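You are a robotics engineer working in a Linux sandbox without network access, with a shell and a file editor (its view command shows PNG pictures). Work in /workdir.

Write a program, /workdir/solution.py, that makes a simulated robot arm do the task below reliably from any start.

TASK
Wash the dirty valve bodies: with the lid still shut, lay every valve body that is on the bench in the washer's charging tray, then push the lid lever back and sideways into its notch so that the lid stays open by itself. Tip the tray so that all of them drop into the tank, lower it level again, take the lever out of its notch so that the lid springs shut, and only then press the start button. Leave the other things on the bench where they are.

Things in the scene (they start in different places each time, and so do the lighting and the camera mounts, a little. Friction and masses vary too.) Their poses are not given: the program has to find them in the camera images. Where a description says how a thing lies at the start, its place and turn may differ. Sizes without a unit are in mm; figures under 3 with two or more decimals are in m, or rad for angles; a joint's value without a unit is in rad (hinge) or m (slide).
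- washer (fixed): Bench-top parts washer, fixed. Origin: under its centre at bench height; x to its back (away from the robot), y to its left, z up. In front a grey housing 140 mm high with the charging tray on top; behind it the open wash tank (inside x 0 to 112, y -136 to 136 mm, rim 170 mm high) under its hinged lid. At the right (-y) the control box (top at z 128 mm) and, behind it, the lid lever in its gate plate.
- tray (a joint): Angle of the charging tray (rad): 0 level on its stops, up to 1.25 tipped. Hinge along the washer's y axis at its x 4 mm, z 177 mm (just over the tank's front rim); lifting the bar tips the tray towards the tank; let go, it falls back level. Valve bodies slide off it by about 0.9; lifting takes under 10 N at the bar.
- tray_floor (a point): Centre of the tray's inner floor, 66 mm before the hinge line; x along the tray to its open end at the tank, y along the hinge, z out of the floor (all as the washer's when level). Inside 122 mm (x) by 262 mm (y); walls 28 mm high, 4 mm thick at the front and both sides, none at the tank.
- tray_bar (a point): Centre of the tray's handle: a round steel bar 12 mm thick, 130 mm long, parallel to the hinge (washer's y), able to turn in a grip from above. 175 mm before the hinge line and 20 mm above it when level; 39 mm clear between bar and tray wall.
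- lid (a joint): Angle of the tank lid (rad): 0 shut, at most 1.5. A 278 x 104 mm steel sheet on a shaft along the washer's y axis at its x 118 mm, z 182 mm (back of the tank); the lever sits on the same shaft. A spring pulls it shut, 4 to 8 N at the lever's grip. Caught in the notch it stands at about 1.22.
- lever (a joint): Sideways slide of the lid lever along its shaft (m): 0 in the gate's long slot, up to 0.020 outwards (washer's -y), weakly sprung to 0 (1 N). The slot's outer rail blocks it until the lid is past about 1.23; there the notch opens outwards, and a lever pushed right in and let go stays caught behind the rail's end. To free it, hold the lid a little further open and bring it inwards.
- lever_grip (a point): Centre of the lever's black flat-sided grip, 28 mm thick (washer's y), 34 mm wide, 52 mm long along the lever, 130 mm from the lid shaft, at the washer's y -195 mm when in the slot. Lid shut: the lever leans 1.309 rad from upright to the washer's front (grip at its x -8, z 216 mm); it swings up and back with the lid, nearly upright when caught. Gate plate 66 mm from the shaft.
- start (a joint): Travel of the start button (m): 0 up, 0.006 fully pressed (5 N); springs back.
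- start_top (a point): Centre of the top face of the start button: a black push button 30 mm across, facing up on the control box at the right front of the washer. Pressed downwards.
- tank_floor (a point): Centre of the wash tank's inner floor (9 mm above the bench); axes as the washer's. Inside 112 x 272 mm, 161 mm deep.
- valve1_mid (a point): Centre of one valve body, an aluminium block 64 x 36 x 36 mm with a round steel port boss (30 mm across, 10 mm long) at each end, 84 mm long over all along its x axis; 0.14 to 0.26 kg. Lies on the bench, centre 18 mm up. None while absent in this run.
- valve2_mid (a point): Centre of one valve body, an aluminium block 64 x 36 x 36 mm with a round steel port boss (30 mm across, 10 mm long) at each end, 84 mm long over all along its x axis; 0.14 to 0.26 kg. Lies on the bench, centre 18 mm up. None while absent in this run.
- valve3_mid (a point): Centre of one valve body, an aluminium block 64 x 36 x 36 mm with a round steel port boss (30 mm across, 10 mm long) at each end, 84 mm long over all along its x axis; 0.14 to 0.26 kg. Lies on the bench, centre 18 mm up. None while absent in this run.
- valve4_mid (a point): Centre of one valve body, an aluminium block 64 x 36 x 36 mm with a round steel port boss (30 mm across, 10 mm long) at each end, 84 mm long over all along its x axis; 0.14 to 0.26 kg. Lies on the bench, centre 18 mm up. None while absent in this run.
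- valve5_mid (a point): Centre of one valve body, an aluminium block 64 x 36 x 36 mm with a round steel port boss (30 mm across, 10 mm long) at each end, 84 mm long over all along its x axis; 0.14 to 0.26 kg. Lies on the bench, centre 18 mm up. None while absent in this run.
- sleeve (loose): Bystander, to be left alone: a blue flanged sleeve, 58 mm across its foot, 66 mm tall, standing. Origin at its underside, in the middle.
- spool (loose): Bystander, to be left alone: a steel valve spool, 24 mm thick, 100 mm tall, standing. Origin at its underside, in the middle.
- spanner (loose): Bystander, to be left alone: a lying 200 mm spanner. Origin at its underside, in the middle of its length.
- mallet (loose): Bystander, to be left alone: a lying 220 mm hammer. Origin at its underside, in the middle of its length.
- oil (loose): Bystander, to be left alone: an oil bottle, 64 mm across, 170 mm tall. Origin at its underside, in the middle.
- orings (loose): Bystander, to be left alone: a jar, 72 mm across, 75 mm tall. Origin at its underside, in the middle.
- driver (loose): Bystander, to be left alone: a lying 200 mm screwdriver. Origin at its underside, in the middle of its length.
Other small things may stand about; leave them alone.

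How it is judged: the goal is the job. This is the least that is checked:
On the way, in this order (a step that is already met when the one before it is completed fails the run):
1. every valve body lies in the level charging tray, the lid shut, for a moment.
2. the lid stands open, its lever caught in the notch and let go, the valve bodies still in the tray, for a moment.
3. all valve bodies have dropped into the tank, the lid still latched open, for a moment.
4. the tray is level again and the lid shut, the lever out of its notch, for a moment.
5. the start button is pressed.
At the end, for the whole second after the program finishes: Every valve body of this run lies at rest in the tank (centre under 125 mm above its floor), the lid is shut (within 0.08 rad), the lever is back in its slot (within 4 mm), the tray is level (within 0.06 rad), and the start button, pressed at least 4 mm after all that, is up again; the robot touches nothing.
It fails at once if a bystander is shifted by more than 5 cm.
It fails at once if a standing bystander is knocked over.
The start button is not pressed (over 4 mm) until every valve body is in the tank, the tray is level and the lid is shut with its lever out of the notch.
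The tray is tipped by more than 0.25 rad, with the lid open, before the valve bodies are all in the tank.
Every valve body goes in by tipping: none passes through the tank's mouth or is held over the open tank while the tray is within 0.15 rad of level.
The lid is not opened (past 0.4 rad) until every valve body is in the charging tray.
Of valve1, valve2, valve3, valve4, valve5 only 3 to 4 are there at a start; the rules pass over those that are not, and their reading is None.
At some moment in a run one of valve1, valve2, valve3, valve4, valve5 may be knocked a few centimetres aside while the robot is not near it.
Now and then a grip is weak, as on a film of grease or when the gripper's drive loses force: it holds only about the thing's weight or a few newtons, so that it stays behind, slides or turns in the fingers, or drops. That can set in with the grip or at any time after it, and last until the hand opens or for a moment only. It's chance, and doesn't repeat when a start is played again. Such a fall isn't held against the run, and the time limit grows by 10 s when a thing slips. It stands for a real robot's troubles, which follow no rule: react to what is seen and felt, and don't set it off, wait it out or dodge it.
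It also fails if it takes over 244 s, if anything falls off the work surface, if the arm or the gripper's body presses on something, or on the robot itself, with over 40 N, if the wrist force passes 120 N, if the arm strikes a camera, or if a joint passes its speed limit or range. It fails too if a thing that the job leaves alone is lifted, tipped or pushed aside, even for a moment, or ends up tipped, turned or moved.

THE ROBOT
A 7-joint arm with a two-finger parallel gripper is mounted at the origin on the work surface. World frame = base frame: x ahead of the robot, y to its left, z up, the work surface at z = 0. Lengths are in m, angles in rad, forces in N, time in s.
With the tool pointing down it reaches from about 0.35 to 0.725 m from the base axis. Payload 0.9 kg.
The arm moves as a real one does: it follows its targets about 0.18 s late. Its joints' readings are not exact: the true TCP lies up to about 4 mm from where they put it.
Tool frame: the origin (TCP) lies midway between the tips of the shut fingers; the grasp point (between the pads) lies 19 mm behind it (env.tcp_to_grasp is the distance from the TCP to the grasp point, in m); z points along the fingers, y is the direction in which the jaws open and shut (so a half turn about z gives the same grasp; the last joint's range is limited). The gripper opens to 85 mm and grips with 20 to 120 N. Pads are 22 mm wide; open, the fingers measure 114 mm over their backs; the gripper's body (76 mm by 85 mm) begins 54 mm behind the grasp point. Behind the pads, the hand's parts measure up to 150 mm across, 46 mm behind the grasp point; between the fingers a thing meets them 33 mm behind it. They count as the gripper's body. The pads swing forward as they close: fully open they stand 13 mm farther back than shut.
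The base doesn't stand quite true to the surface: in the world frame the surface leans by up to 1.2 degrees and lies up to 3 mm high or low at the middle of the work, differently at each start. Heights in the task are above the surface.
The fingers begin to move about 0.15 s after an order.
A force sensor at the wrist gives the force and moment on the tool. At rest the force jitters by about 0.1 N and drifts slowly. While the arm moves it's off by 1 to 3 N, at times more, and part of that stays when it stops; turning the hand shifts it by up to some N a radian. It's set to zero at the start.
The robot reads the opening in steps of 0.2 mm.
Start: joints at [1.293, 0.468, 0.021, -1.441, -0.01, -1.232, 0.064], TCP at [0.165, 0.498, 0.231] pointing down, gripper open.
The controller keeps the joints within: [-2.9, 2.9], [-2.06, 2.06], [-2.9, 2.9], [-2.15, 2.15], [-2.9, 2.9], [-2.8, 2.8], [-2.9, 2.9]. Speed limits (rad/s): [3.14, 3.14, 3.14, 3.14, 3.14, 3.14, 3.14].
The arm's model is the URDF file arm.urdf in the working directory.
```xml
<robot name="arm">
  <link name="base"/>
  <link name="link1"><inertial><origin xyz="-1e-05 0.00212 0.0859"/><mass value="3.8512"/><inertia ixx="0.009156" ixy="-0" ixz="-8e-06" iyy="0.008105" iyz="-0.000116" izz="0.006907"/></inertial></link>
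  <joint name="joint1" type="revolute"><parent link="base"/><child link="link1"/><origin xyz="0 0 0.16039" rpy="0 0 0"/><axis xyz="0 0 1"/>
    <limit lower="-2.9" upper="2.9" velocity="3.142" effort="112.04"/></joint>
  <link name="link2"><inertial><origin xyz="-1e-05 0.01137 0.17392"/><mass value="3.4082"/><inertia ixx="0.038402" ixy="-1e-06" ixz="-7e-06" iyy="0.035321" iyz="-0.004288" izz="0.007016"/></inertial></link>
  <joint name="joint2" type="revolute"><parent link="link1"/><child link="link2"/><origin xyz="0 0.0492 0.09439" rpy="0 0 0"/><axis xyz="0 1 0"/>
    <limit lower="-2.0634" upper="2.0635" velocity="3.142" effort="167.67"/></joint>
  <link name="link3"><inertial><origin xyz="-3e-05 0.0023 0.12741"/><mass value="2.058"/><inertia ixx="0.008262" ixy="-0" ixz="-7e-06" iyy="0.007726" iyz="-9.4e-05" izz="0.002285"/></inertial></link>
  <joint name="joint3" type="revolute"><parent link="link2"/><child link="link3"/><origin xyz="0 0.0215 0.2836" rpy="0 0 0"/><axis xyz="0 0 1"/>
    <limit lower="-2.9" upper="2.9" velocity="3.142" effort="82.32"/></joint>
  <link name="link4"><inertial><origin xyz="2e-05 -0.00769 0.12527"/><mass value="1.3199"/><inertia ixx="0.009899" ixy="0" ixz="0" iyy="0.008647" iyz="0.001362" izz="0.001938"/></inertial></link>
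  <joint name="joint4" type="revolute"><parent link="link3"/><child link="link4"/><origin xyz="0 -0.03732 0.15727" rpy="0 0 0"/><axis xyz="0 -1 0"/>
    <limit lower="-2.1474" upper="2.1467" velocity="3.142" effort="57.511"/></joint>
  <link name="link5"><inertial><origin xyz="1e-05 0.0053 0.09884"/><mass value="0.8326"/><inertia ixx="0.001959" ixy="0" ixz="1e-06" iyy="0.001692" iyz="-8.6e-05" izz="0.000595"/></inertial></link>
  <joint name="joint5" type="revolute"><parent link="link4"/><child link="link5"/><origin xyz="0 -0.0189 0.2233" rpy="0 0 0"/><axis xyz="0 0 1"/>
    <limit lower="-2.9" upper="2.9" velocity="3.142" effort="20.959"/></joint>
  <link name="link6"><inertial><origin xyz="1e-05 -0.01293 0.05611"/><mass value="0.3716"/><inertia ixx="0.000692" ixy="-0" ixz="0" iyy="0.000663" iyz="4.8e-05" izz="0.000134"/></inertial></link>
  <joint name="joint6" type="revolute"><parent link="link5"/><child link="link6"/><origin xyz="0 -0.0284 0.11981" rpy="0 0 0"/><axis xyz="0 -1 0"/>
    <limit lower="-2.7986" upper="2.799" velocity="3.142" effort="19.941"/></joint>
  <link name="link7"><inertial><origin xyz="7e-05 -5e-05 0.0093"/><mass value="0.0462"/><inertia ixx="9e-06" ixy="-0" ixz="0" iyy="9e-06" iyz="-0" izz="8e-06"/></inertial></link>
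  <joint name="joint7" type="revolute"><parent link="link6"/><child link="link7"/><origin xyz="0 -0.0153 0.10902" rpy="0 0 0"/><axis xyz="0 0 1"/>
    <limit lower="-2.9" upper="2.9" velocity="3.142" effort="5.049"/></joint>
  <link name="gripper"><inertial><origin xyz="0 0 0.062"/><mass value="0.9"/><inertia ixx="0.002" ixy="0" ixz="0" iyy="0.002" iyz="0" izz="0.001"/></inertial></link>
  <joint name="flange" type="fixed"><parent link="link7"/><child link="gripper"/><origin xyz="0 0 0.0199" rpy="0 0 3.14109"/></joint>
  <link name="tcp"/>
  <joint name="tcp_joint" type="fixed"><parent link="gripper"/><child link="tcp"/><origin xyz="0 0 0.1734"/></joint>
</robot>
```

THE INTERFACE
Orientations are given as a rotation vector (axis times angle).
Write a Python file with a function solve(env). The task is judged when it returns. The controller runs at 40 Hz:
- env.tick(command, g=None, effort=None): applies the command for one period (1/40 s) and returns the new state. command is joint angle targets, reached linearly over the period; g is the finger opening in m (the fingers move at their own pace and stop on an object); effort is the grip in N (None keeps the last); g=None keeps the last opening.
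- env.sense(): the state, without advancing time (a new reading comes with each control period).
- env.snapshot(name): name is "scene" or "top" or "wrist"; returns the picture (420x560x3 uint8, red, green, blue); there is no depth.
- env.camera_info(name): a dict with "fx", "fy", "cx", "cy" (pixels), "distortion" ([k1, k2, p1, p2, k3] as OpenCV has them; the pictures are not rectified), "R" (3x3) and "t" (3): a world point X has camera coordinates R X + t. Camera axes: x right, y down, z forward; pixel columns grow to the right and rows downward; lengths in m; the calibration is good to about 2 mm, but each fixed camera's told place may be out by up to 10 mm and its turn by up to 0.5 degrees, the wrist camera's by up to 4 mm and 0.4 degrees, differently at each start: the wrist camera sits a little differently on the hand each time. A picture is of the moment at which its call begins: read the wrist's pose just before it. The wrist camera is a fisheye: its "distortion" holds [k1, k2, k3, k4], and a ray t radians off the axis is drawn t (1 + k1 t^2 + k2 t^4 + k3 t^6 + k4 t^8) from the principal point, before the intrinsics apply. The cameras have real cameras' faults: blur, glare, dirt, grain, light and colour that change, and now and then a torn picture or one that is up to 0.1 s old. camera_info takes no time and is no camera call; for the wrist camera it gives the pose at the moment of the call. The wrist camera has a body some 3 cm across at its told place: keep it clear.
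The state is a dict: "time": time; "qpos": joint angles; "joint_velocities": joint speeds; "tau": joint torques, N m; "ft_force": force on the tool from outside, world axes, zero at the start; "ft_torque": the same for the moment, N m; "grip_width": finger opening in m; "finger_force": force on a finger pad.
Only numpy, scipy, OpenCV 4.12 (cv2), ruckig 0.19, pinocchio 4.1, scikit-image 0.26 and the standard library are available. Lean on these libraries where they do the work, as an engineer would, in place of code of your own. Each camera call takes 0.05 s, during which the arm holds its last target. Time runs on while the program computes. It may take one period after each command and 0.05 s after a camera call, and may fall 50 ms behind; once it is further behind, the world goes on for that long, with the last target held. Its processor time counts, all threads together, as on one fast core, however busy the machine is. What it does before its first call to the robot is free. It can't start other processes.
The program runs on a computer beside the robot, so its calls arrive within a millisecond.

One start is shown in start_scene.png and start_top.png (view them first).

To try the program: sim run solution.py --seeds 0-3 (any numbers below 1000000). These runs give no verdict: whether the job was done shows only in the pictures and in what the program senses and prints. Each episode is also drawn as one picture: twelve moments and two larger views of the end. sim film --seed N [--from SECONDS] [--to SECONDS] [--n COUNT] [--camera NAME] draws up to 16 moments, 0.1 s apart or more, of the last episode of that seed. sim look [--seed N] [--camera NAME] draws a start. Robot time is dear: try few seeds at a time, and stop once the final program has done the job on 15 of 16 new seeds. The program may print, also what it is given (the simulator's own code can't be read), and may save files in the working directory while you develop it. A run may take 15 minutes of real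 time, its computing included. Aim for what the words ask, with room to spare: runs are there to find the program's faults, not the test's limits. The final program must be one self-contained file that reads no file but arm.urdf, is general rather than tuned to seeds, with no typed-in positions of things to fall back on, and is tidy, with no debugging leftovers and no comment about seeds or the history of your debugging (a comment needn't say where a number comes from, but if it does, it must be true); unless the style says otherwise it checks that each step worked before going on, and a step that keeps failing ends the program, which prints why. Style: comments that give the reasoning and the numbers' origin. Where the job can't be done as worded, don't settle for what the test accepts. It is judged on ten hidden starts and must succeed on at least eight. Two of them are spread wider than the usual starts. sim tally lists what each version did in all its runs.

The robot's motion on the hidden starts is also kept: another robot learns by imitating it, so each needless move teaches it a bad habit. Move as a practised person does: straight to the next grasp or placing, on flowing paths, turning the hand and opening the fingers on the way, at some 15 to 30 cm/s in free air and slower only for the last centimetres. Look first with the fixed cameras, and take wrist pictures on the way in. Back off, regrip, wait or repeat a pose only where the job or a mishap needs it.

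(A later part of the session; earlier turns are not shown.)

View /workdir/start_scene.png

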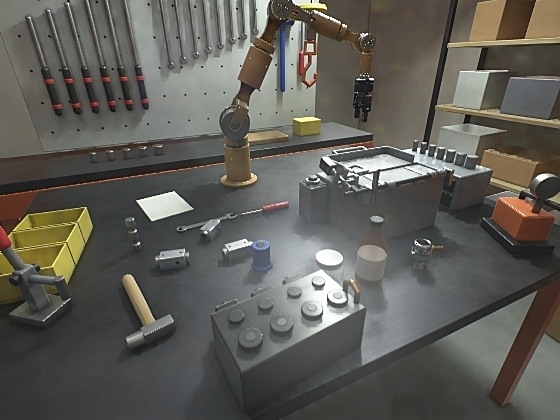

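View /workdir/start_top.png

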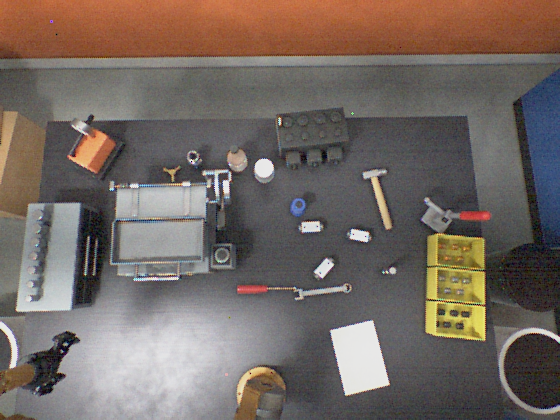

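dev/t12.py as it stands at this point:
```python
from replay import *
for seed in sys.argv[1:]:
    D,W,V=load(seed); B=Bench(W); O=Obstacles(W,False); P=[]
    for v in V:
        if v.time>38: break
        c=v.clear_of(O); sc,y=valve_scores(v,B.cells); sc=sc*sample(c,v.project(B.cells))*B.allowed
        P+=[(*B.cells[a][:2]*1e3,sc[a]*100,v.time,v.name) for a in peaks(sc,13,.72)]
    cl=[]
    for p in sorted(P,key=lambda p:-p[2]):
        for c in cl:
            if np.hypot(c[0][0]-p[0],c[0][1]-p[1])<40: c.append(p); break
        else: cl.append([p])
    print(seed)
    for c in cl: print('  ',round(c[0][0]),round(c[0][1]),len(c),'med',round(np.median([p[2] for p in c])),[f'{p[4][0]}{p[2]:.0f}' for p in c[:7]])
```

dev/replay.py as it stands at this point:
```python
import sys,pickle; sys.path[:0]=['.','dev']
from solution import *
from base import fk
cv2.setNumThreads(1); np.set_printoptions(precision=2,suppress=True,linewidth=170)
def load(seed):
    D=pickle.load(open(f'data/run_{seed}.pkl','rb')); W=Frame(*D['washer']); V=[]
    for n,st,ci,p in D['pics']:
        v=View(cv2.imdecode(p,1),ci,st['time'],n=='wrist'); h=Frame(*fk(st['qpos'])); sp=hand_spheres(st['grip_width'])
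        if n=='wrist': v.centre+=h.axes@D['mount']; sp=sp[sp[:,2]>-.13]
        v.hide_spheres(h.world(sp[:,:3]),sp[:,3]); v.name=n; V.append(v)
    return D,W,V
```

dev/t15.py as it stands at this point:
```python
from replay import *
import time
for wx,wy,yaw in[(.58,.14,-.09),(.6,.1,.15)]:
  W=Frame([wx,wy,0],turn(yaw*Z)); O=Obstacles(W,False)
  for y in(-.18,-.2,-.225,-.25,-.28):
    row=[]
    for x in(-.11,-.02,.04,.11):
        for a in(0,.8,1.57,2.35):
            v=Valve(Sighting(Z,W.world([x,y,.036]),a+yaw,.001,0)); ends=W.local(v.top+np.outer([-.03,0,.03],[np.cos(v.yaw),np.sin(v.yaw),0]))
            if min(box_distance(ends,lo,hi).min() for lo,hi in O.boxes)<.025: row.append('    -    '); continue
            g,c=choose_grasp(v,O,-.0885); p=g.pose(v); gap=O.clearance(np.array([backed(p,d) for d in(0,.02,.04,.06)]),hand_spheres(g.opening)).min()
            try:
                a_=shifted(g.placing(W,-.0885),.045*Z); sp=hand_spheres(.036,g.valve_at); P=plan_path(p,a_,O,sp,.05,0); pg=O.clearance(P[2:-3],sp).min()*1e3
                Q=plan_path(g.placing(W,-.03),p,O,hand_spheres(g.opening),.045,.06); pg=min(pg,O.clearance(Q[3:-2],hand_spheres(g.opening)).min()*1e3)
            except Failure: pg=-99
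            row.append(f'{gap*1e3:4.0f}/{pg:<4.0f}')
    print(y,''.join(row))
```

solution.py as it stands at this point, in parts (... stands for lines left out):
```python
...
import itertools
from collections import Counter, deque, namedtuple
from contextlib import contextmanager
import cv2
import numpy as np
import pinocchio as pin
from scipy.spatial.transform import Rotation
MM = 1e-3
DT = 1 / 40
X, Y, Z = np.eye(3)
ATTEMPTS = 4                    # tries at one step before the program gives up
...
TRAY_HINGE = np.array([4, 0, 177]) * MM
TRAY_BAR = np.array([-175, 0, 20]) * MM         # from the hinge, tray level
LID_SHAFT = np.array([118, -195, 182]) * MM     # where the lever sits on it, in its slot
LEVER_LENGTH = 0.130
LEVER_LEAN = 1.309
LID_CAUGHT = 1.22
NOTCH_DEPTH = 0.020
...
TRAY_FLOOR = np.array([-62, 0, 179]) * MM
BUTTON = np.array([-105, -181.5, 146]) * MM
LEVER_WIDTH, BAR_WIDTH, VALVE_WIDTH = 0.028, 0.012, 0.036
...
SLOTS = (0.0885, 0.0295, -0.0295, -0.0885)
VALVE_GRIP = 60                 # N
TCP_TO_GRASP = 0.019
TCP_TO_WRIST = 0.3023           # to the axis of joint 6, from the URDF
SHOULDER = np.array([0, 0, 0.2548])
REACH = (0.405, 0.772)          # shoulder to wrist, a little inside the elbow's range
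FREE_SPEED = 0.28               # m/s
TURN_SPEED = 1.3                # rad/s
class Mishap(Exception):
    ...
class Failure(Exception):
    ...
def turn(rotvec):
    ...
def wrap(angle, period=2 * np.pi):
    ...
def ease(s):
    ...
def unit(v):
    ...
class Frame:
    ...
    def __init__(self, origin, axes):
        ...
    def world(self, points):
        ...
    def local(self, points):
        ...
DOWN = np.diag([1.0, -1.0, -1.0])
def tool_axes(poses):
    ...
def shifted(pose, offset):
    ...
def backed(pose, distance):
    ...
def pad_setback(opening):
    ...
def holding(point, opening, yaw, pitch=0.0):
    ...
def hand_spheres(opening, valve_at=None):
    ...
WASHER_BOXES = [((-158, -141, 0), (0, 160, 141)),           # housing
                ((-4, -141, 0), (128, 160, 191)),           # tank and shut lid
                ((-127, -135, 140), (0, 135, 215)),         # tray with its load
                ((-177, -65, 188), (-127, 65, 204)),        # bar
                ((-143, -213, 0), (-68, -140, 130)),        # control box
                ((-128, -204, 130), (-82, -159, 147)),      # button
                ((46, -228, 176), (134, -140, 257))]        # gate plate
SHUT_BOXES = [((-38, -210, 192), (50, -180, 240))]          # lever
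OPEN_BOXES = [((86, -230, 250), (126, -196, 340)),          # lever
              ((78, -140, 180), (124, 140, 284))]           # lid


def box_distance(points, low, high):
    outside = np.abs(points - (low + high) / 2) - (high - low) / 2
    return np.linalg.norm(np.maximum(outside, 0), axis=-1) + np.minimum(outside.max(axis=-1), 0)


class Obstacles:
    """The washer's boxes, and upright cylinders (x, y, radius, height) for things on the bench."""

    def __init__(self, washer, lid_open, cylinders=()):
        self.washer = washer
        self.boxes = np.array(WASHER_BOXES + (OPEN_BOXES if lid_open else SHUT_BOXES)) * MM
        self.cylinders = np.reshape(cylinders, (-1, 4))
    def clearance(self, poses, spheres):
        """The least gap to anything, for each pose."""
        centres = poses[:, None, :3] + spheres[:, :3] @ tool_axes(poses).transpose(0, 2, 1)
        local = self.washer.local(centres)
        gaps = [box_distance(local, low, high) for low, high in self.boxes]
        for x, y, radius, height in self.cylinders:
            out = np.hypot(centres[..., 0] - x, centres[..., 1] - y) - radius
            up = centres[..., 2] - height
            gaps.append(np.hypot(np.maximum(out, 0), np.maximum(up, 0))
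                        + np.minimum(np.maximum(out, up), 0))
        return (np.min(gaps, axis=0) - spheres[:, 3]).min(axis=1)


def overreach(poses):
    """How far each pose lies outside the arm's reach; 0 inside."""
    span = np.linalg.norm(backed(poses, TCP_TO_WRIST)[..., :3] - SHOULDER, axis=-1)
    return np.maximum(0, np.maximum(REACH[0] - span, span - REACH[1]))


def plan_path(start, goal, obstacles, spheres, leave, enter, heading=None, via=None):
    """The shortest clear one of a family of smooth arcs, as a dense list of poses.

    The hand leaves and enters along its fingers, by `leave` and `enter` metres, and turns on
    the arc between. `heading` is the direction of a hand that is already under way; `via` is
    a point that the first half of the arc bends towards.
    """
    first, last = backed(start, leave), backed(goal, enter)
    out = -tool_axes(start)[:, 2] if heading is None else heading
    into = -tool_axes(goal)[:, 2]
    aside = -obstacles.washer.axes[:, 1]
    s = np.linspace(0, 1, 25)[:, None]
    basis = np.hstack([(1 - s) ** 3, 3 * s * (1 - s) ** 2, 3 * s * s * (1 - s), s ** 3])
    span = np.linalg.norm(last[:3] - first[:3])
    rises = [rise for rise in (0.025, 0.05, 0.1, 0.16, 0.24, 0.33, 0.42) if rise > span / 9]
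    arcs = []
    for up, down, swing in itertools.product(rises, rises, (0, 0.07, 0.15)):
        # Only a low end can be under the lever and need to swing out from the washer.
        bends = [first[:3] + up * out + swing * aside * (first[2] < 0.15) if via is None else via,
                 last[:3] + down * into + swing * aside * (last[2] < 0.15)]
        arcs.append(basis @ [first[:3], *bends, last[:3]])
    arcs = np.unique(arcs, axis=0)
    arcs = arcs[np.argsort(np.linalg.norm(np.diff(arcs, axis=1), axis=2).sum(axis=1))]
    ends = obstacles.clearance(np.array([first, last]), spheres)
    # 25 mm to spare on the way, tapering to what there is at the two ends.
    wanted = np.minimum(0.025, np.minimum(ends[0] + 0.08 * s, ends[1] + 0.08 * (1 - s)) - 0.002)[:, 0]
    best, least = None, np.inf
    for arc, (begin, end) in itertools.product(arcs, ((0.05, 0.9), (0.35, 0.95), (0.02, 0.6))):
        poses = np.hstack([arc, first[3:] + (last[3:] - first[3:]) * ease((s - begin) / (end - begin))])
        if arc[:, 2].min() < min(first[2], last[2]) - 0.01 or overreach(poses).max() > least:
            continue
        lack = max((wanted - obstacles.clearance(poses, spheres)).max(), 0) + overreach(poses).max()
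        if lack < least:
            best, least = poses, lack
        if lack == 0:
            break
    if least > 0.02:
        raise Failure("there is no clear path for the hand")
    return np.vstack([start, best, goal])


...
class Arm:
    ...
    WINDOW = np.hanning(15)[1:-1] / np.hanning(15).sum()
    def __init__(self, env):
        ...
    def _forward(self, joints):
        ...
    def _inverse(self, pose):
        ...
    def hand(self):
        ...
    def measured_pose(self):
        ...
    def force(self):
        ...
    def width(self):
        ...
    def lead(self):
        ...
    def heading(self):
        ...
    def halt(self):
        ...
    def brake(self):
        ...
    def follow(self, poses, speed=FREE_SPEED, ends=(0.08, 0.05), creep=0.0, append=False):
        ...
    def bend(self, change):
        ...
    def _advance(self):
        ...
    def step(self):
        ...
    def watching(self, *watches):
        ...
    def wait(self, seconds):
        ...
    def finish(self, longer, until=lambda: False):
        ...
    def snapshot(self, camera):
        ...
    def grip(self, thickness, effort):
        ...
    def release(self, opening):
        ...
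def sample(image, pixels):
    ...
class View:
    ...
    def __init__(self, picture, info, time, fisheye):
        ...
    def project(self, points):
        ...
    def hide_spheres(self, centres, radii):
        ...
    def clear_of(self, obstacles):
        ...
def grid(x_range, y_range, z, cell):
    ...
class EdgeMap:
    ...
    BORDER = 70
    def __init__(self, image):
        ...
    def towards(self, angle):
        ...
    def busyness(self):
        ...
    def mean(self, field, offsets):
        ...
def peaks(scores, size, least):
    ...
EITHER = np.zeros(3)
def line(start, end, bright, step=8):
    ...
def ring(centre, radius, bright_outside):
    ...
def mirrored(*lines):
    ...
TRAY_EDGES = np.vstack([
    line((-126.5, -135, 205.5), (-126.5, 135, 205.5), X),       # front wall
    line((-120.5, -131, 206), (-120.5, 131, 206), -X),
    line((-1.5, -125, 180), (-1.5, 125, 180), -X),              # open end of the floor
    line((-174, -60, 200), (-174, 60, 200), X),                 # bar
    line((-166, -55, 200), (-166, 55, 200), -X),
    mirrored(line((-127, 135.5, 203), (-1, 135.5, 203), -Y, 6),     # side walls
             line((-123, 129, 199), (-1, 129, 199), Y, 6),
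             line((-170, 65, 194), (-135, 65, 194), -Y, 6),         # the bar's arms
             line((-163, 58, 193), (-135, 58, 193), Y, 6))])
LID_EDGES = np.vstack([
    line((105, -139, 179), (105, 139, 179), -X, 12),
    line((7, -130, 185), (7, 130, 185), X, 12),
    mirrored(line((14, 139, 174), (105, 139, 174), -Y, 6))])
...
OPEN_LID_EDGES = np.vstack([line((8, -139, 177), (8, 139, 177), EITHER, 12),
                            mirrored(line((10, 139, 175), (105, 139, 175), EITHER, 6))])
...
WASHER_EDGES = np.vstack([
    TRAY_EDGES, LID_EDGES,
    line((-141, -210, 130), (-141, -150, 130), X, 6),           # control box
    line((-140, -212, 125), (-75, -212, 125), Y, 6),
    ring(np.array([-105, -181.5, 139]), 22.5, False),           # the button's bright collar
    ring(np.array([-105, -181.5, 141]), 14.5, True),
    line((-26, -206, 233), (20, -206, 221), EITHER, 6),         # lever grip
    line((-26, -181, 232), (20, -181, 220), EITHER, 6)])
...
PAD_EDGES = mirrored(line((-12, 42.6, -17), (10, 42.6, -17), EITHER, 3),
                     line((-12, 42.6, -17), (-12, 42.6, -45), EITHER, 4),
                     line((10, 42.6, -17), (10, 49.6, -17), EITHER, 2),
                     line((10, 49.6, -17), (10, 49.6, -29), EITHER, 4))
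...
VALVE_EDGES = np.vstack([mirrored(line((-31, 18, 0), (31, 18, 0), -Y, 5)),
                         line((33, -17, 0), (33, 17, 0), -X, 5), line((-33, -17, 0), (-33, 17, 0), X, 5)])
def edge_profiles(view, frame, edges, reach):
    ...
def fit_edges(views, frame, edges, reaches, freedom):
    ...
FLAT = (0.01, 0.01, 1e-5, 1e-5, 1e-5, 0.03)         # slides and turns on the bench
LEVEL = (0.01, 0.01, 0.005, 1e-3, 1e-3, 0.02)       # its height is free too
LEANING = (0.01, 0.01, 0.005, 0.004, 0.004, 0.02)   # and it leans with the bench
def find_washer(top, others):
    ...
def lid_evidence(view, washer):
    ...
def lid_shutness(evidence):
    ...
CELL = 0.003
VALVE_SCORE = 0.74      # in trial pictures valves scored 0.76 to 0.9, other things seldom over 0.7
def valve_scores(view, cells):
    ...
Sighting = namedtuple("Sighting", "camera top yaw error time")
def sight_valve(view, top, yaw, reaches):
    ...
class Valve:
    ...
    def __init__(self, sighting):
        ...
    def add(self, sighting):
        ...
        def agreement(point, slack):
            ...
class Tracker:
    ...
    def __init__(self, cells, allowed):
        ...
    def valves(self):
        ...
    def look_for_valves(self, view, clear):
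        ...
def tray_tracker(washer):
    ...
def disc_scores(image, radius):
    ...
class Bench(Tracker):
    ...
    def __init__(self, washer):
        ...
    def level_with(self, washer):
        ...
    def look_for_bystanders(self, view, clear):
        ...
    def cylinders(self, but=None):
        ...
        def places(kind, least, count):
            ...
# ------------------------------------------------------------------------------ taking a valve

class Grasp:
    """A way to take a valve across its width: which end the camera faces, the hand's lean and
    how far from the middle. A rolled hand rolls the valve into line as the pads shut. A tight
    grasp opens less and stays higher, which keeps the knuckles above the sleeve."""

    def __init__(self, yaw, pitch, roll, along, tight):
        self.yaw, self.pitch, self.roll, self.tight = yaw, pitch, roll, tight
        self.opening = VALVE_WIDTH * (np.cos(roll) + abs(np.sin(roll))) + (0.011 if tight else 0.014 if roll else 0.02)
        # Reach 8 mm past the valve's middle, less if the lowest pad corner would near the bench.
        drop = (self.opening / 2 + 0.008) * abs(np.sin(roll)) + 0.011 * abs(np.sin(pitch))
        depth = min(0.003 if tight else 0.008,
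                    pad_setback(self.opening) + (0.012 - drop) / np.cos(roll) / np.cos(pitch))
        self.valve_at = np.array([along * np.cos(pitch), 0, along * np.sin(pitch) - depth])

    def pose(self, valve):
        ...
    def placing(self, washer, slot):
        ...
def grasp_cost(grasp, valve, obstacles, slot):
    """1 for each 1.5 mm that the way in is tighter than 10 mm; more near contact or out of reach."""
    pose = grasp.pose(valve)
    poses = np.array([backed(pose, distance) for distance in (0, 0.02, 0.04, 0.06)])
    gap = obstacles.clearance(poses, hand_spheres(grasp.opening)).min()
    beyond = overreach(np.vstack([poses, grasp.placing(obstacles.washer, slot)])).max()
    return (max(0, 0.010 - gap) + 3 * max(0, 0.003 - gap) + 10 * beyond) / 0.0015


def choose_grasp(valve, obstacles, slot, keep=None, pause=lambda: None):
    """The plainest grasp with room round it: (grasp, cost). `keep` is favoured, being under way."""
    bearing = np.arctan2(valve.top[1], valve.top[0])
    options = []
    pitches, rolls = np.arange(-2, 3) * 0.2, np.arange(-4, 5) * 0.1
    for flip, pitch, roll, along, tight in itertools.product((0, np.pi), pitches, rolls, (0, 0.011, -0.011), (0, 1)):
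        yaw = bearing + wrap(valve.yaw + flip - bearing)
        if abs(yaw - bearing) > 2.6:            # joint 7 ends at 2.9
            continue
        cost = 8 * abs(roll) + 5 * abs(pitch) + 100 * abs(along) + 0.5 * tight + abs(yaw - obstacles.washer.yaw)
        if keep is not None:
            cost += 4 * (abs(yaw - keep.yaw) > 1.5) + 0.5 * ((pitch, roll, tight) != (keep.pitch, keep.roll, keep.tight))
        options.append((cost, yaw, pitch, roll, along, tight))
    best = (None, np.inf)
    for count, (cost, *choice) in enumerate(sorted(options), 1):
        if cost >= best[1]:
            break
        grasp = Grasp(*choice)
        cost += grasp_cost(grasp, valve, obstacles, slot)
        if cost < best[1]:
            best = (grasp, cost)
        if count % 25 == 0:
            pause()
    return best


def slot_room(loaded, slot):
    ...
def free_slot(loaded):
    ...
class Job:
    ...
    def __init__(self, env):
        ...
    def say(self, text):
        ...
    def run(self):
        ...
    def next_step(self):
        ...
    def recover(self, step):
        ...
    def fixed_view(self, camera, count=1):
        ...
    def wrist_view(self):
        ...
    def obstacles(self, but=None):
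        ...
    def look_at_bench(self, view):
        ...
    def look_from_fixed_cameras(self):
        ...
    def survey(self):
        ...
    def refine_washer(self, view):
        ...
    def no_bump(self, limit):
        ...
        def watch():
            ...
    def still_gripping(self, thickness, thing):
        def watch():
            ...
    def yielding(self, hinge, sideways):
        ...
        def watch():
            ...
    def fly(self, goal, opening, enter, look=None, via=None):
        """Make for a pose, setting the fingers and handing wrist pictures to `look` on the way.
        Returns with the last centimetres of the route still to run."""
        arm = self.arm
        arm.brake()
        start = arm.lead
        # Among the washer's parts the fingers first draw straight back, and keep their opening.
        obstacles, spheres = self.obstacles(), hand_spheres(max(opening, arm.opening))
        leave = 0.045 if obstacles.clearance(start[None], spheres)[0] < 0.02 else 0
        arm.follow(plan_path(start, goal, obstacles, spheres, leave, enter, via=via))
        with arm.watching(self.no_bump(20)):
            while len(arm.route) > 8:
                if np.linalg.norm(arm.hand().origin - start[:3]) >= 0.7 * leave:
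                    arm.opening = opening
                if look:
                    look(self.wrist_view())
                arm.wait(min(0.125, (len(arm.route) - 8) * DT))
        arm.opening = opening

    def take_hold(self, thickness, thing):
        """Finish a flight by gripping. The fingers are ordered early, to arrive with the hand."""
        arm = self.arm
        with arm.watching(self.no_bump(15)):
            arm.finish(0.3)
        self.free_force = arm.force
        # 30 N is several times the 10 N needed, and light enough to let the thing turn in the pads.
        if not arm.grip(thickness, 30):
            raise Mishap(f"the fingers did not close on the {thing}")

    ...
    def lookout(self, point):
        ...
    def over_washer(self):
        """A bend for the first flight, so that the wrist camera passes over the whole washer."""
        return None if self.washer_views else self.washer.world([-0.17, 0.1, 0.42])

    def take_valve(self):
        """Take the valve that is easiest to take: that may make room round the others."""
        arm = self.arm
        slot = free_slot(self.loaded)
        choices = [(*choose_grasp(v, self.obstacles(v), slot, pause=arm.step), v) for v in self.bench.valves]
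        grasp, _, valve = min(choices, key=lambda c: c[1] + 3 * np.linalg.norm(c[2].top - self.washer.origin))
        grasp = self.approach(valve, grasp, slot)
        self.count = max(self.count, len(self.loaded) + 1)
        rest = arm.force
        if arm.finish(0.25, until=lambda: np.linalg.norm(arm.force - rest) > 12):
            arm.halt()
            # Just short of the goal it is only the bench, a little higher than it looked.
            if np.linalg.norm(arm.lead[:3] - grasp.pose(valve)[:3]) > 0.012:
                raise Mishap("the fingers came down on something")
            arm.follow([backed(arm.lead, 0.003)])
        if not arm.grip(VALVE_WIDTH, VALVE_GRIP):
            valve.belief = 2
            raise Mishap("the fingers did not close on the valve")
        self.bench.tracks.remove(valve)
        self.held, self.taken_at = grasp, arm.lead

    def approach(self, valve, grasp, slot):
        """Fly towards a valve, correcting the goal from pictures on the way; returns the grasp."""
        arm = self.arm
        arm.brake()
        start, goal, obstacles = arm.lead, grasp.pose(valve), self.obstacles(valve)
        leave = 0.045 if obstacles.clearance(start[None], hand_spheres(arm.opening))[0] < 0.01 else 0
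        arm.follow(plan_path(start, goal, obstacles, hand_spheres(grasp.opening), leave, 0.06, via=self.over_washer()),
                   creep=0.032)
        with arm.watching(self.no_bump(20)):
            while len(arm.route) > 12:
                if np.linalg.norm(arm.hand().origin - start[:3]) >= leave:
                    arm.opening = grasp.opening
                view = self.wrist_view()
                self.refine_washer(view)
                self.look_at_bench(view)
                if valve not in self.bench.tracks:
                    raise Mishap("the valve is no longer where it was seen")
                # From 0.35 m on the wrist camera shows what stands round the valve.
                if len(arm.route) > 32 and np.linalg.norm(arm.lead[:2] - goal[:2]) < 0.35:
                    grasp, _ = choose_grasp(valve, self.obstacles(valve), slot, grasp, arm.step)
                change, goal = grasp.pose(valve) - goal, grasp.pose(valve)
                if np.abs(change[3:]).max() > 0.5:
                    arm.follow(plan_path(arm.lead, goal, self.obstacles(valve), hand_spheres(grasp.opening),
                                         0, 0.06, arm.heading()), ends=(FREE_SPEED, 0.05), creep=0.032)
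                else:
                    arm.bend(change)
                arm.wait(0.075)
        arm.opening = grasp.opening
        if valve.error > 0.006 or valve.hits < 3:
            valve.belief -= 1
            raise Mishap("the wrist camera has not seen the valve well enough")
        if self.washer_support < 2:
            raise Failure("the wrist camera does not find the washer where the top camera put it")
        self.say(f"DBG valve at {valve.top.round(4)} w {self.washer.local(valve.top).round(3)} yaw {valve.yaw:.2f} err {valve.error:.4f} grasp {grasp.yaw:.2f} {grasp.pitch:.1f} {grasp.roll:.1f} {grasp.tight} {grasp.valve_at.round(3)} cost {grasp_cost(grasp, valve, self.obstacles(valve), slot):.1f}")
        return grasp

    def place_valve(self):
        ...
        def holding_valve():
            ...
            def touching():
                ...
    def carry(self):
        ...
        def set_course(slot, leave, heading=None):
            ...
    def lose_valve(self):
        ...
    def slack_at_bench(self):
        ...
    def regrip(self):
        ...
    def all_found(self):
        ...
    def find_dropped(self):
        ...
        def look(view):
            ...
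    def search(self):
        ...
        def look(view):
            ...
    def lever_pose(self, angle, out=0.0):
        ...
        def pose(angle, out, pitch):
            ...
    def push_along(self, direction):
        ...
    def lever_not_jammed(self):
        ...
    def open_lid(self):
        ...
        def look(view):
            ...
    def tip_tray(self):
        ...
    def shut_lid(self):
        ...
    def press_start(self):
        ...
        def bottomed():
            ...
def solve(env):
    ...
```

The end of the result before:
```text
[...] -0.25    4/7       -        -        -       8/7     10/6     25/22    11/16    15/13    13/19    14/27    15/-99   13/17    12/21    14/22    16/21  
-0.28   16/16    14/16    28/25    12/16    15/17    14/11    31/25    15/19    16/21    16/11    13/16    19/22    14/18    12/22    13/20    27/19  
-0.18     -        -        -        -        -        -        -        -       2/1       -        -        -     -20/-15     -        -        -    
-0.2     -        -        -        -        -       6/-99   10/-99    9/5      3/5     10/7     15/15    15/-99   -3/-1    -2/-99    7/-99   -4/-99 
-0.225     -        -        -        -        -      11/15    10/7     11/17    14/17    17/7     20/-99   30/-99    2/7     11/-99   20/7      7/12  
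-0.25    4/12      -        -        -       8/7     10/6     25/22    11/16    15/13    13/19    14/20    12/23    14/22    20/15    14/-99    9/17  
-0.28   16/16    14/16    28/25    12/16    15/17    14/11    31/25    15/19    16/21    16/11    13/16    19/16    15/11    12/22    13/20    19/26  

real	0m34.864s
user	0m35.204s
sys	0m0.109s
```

```bash
cd /workdir; cp dev/ed.py dev/e.py; cat >> dev/e.py <<'PY'
between("def box_distance(","class Obstacles",'''def signed_distance(*excesses):
    """Distance to a solid, negative inside, from how far a point is past each of its limits."""
    return np.sqrt(sum(np.maximum(e, 0) ** 2 for e in excesses)) + np.minimum(np.maximum.reduce(excesses), 0)


''')
between("        local = self.washer.local(centres)","def overreach",'''        x, y, z = np.moveaxis(centres, -1, 0)
        cx, cy, radius, top = self.cylinders.T[..., None, None]
        middle, half = self.boxes.mean(axis=1), np.ptp(self.boxes, axis=1) / 2
        local = np.moveaxis(self.washer.local(centres), -1, 0)
        gaps = np.concatenate([
            signed_distance(*(np.abs(local[:, None] - middle.T[..., None, None]) - half.T[..., None, None])),
            signed_distance(np.hypot(x - cx, y - cy) - radius, z - top)])
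        return (gaps.min(axis=0) - spheres[:, 3]).min(axis=1)


''')
rep("    aside = -obstacles.washer.axes[:, 1]\n","""    # Only a low end can be under the lever, and need to swing out from the washer or in to the robot.
    swings = np.array([(0, 0, 0), (0, -0.07, 0), (0, -0.15, 0), (-0.12, -0.1, 0)]) @ obstacles.washer.axes.T
""")
rep('''(0, 0.07, 0.15)):
        # Only a low end can be under the lever and need to swing out from the washer.
''',"swings):\n")
rep("swing * aside * (first","swing * (first"); rep("swing * aside * (last","swing * (last")
rep("((0.05, 0.9), (0.35, 0.95), (0.02, 0.6))","((0.05, 0.9), (0.35, 0.95), (0.02, 0.55))")
rep("np.vstack([poses, grasp.placing(obstacles.washer, slot)])","np.vstack([poses, backed(pose, 0.11), grasp.placing(obstacles.washer, slot)])")
rep("keep=None, pause=lambda: None):","pause, now=None, worst=np.inf):")
rep('''(grasp, cost). `keep` is favoured, being under way."""''','''(grasp, cost), or (None, `worst`) if none is cheaper.

    `now` is the grasp that the hand is already turning for. `pause` is called every 15 ms or so.
    """''')
between("        if keep is not None:","        options.append",'''        if now is not None and abs(yaw - now.yaw) > np.pi / 2:
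            cost += 4
''')
rep("best = (None, np.inf)","best = (None, worst)")
rep("count % 25","count % 50")
between("        choices = [(*choose_grasp","        grasp = self.approach",'''        least = np.inf
        for candidate in sorted(self.bench.valves, key=lambda v: v.top[1]):
            way = 3 * np.linalg.norm(candidate.top - self.washer.origin)
            option, cost = choose_grasp(candidate, self.obstacles(candidate), slot, arm.step, worst=least - way)
            if option:
                valve, grasp, least = candidate, option, cost + way
''')
between("                # From 0.35 m on","                arm.wait(0.075)",'''                # From 0.35 m on, the wrist camera shows what really stands round the valve.
                obstacles, better = self.obstacles(valve), None
                cramp = grasp_cost(grasp, valve, obstacles, slot)
                if np.linalg.norm(arm.lead[:2] - goal[:2]) < 0.35 and cramp > tolerated + 2 and len(arm.route) > 24:
                    better, _ = choose_grasp(valve, obstacles, slot, arm.step, grasp, grasp.awkwardness + cramp - 1)
                    grasp = better or grasp
                    tolerated = grasp_cost(grasp, valve, obstacles, slot)
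                change, goal = grasp.pose(valve) - goal, grasp.pose(valve)
                if better or np.linalg.norm(change[:3]) > 0.025:
                    set_course(0, arm.heading())
                else:
                    arm.bend(change)
''')
between("        leave = 0.045 if obstacles.clearance(start[None], hand_spheres(arm.opening))","        with arm.watching",'''        tolerated = 0

        def set_course(leave, heading=None):
            enter = 0.06 if heading is None else np.clip(np.linalg.norm(arm.lead[:3] - goal[:3]) - 0.03, 0.035, 0.06)
            path = plan_path(arm.lead, goal, obstacles, hand_spheres(grasp.opening), leave, enter,
                             heading, self.over_washer())
            arm.follow(path, ends=(0.08 if heading is None else FREE_SPEED, 0.05), creep=0.032)

        leave = 0.045 if obstacles.clearance(start[None], hand_spheres(arm.opening))[0] < 0.01 else 0
        set_course(leave)
''')
rep("self.yaw, self.pitch, self.roll, self.tight = yaw, pitch, roll, tight","self.yaw, self.pitch, self.roll, self.awkwardness = yaw, pitch, roll, awkwardness")
rep("def __init__(self, yaw, pitch, roll, along, tight):","def __init__(self, awkwardness, yaw, pitch, roll, along, tight):")
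rep("grasp = Grasp(*choice)","grasp = Grasp(cost, *choice)")
rep("{grasp.tight} ","{grasp.opening:.3f} ")
rep('''        return None if self.washer_views else self.washer.world([-0.17, 0.1, 0.42])''','''        to_come = not self.washer_views and self.washer.local(self.arm.lead[:3])[1] > 0
        return self.washer.world([-0.17, 0.1, 0.42]) if to_come else None''')
rep("to_come = not self.washer_views and self.washer.local(self.arm.lead[:3])[1] > 0","to_come = not self.washer_views and self.arm.heading() is None")
open('solution.py','w').write(s)
PY
python dev/e.py; sed -i 's/choose_grasp(v,O,-.0885)/choose_grasp(v,O,-.0885,lambda:0)/; s/min(box_distance(ends,lo,hi).min() for lo,hi in O.boxes)/min(signed_distance(*(abs(ends-(lo+hi)\/2)-(hi-lo)\/2).T).min() for lo,hi in O.boxes)/' dev/t15.py; time python dev/t15.py; python dev/t12.py 4 6 >/dev/null; cat > dev/t16.py <<'E'
from replay import *
for seed in sys.argv[1:]:
    D,W,V=load(seed); B=Bench(W); O=Obstacles(W,False); allt={}
    for v in [V[2]]+V[7:]:
        if v.time>38: break
        B.look_for_valves(v,v.clear_of(O))
        for t in B.tracks: allt[t]=max(allt.get(t,0),t.belief)
    print(seed,[(*(t.top[:2]*1e3).astype(int).tolist(),t.hits,b) for t,b in allt.items()])
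E
python dev/t16.py 0 1 2 4 5 6 11
```

```text
-0.18     -        -        -        -        -        -        -        -       2/5       -        -        -     -20/-15     -        -        -    
-0.2     -        -        -        -        -       6/23    10/15     9/7      3/5     10/15    15/21    15/7     -3/2     15/25     7/17    13/15  
-0.225     -        -        -        -        -      11/23    10/7     11/13    14/21    17/23    20/25    10/25     2/7     15/7     20/15    16/26  
-0.25    4/7       -        -        -       8/7     10/11    25/20    11/16    15/13    13/11    14/27    15/15    13/17    12/11    14/22    16/24  
-0.28   16/16    14/22    28/22    12/22    15/17    14/11    31/25    15/25    16/21    16/11    13/16    19/26    14/25    12/11    13/16    27/27  
-0.18     -        -        -        -        -        -        -        -       2/5       -        -        -     -20/-15     -        -        -    
-0.2     -        -        -        -        -       6/23    10/-99    9/9      3/5     10/15    15/15     8/15    -3/2     -2/7      7/5     -4/8   
-0.225     -        -        -        -        -      11/23    10/7     11/13    14/21    17/23    20/15    15/12     2/7     14/15    20/15     7/21  
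-0.25    4/12      -        -        -       8/7     10/11    25/20    11/16    15/13    13/11    14/27    12/26    14/12    20/15    14/22     9/17  
-0.28   16/16    14/22    28/22    12/22    15/17    14/11    31/25    15/25    16/21    16/11    13/16    19/16    15/11    12/11    13/16    19/16  
0 [(615, -102, 45, 5), (365, -226, 14, 5), (554, -175, 12, 5), (450, 10, 37, 5)]
1 [(391, -262, 39, 5), (561, -201, 11, 5), (517, -318, 22, 5), (387, -482, 18, 5), (733, 88, 1, 1), (759, -9, 1, 1), (732, 87, 2, 2), (759, -9, 1, 1)]
2 [(688, -132, 19, 5), (487, -390, 25, 5), (659, -276, 11, 5), (559, -49, 35, 5), (737, -51, 1, 1)]
4 [(523, -129, 5, 5), (372, -308, 13, 5), (635, -218, 56, 5), (539, -431, 48, 5), (774, -20, 1, 1)]
5 [(549, -166, 33, 5), (604, -311, 35, 5), (410, -210, 42, 5), (495, -392, 13, 5)]
6 [(648, -220, 25, 5), (614, -7, 25, 5), (539, -100, 13, 5), (768, -13, 4, 4), (760, -4, 2, 2), (776, -7, 1, 1), (757, -2, 1, 1)]
11 [(570, -432, 23, 5), (601, -329, 13, 5), (605, 18, 30, 5), (370, -249, 21, 5), (756, -31, 1, 1)]

real	0m20.946s
user	0m21.397s
sys	0m0.104s
```

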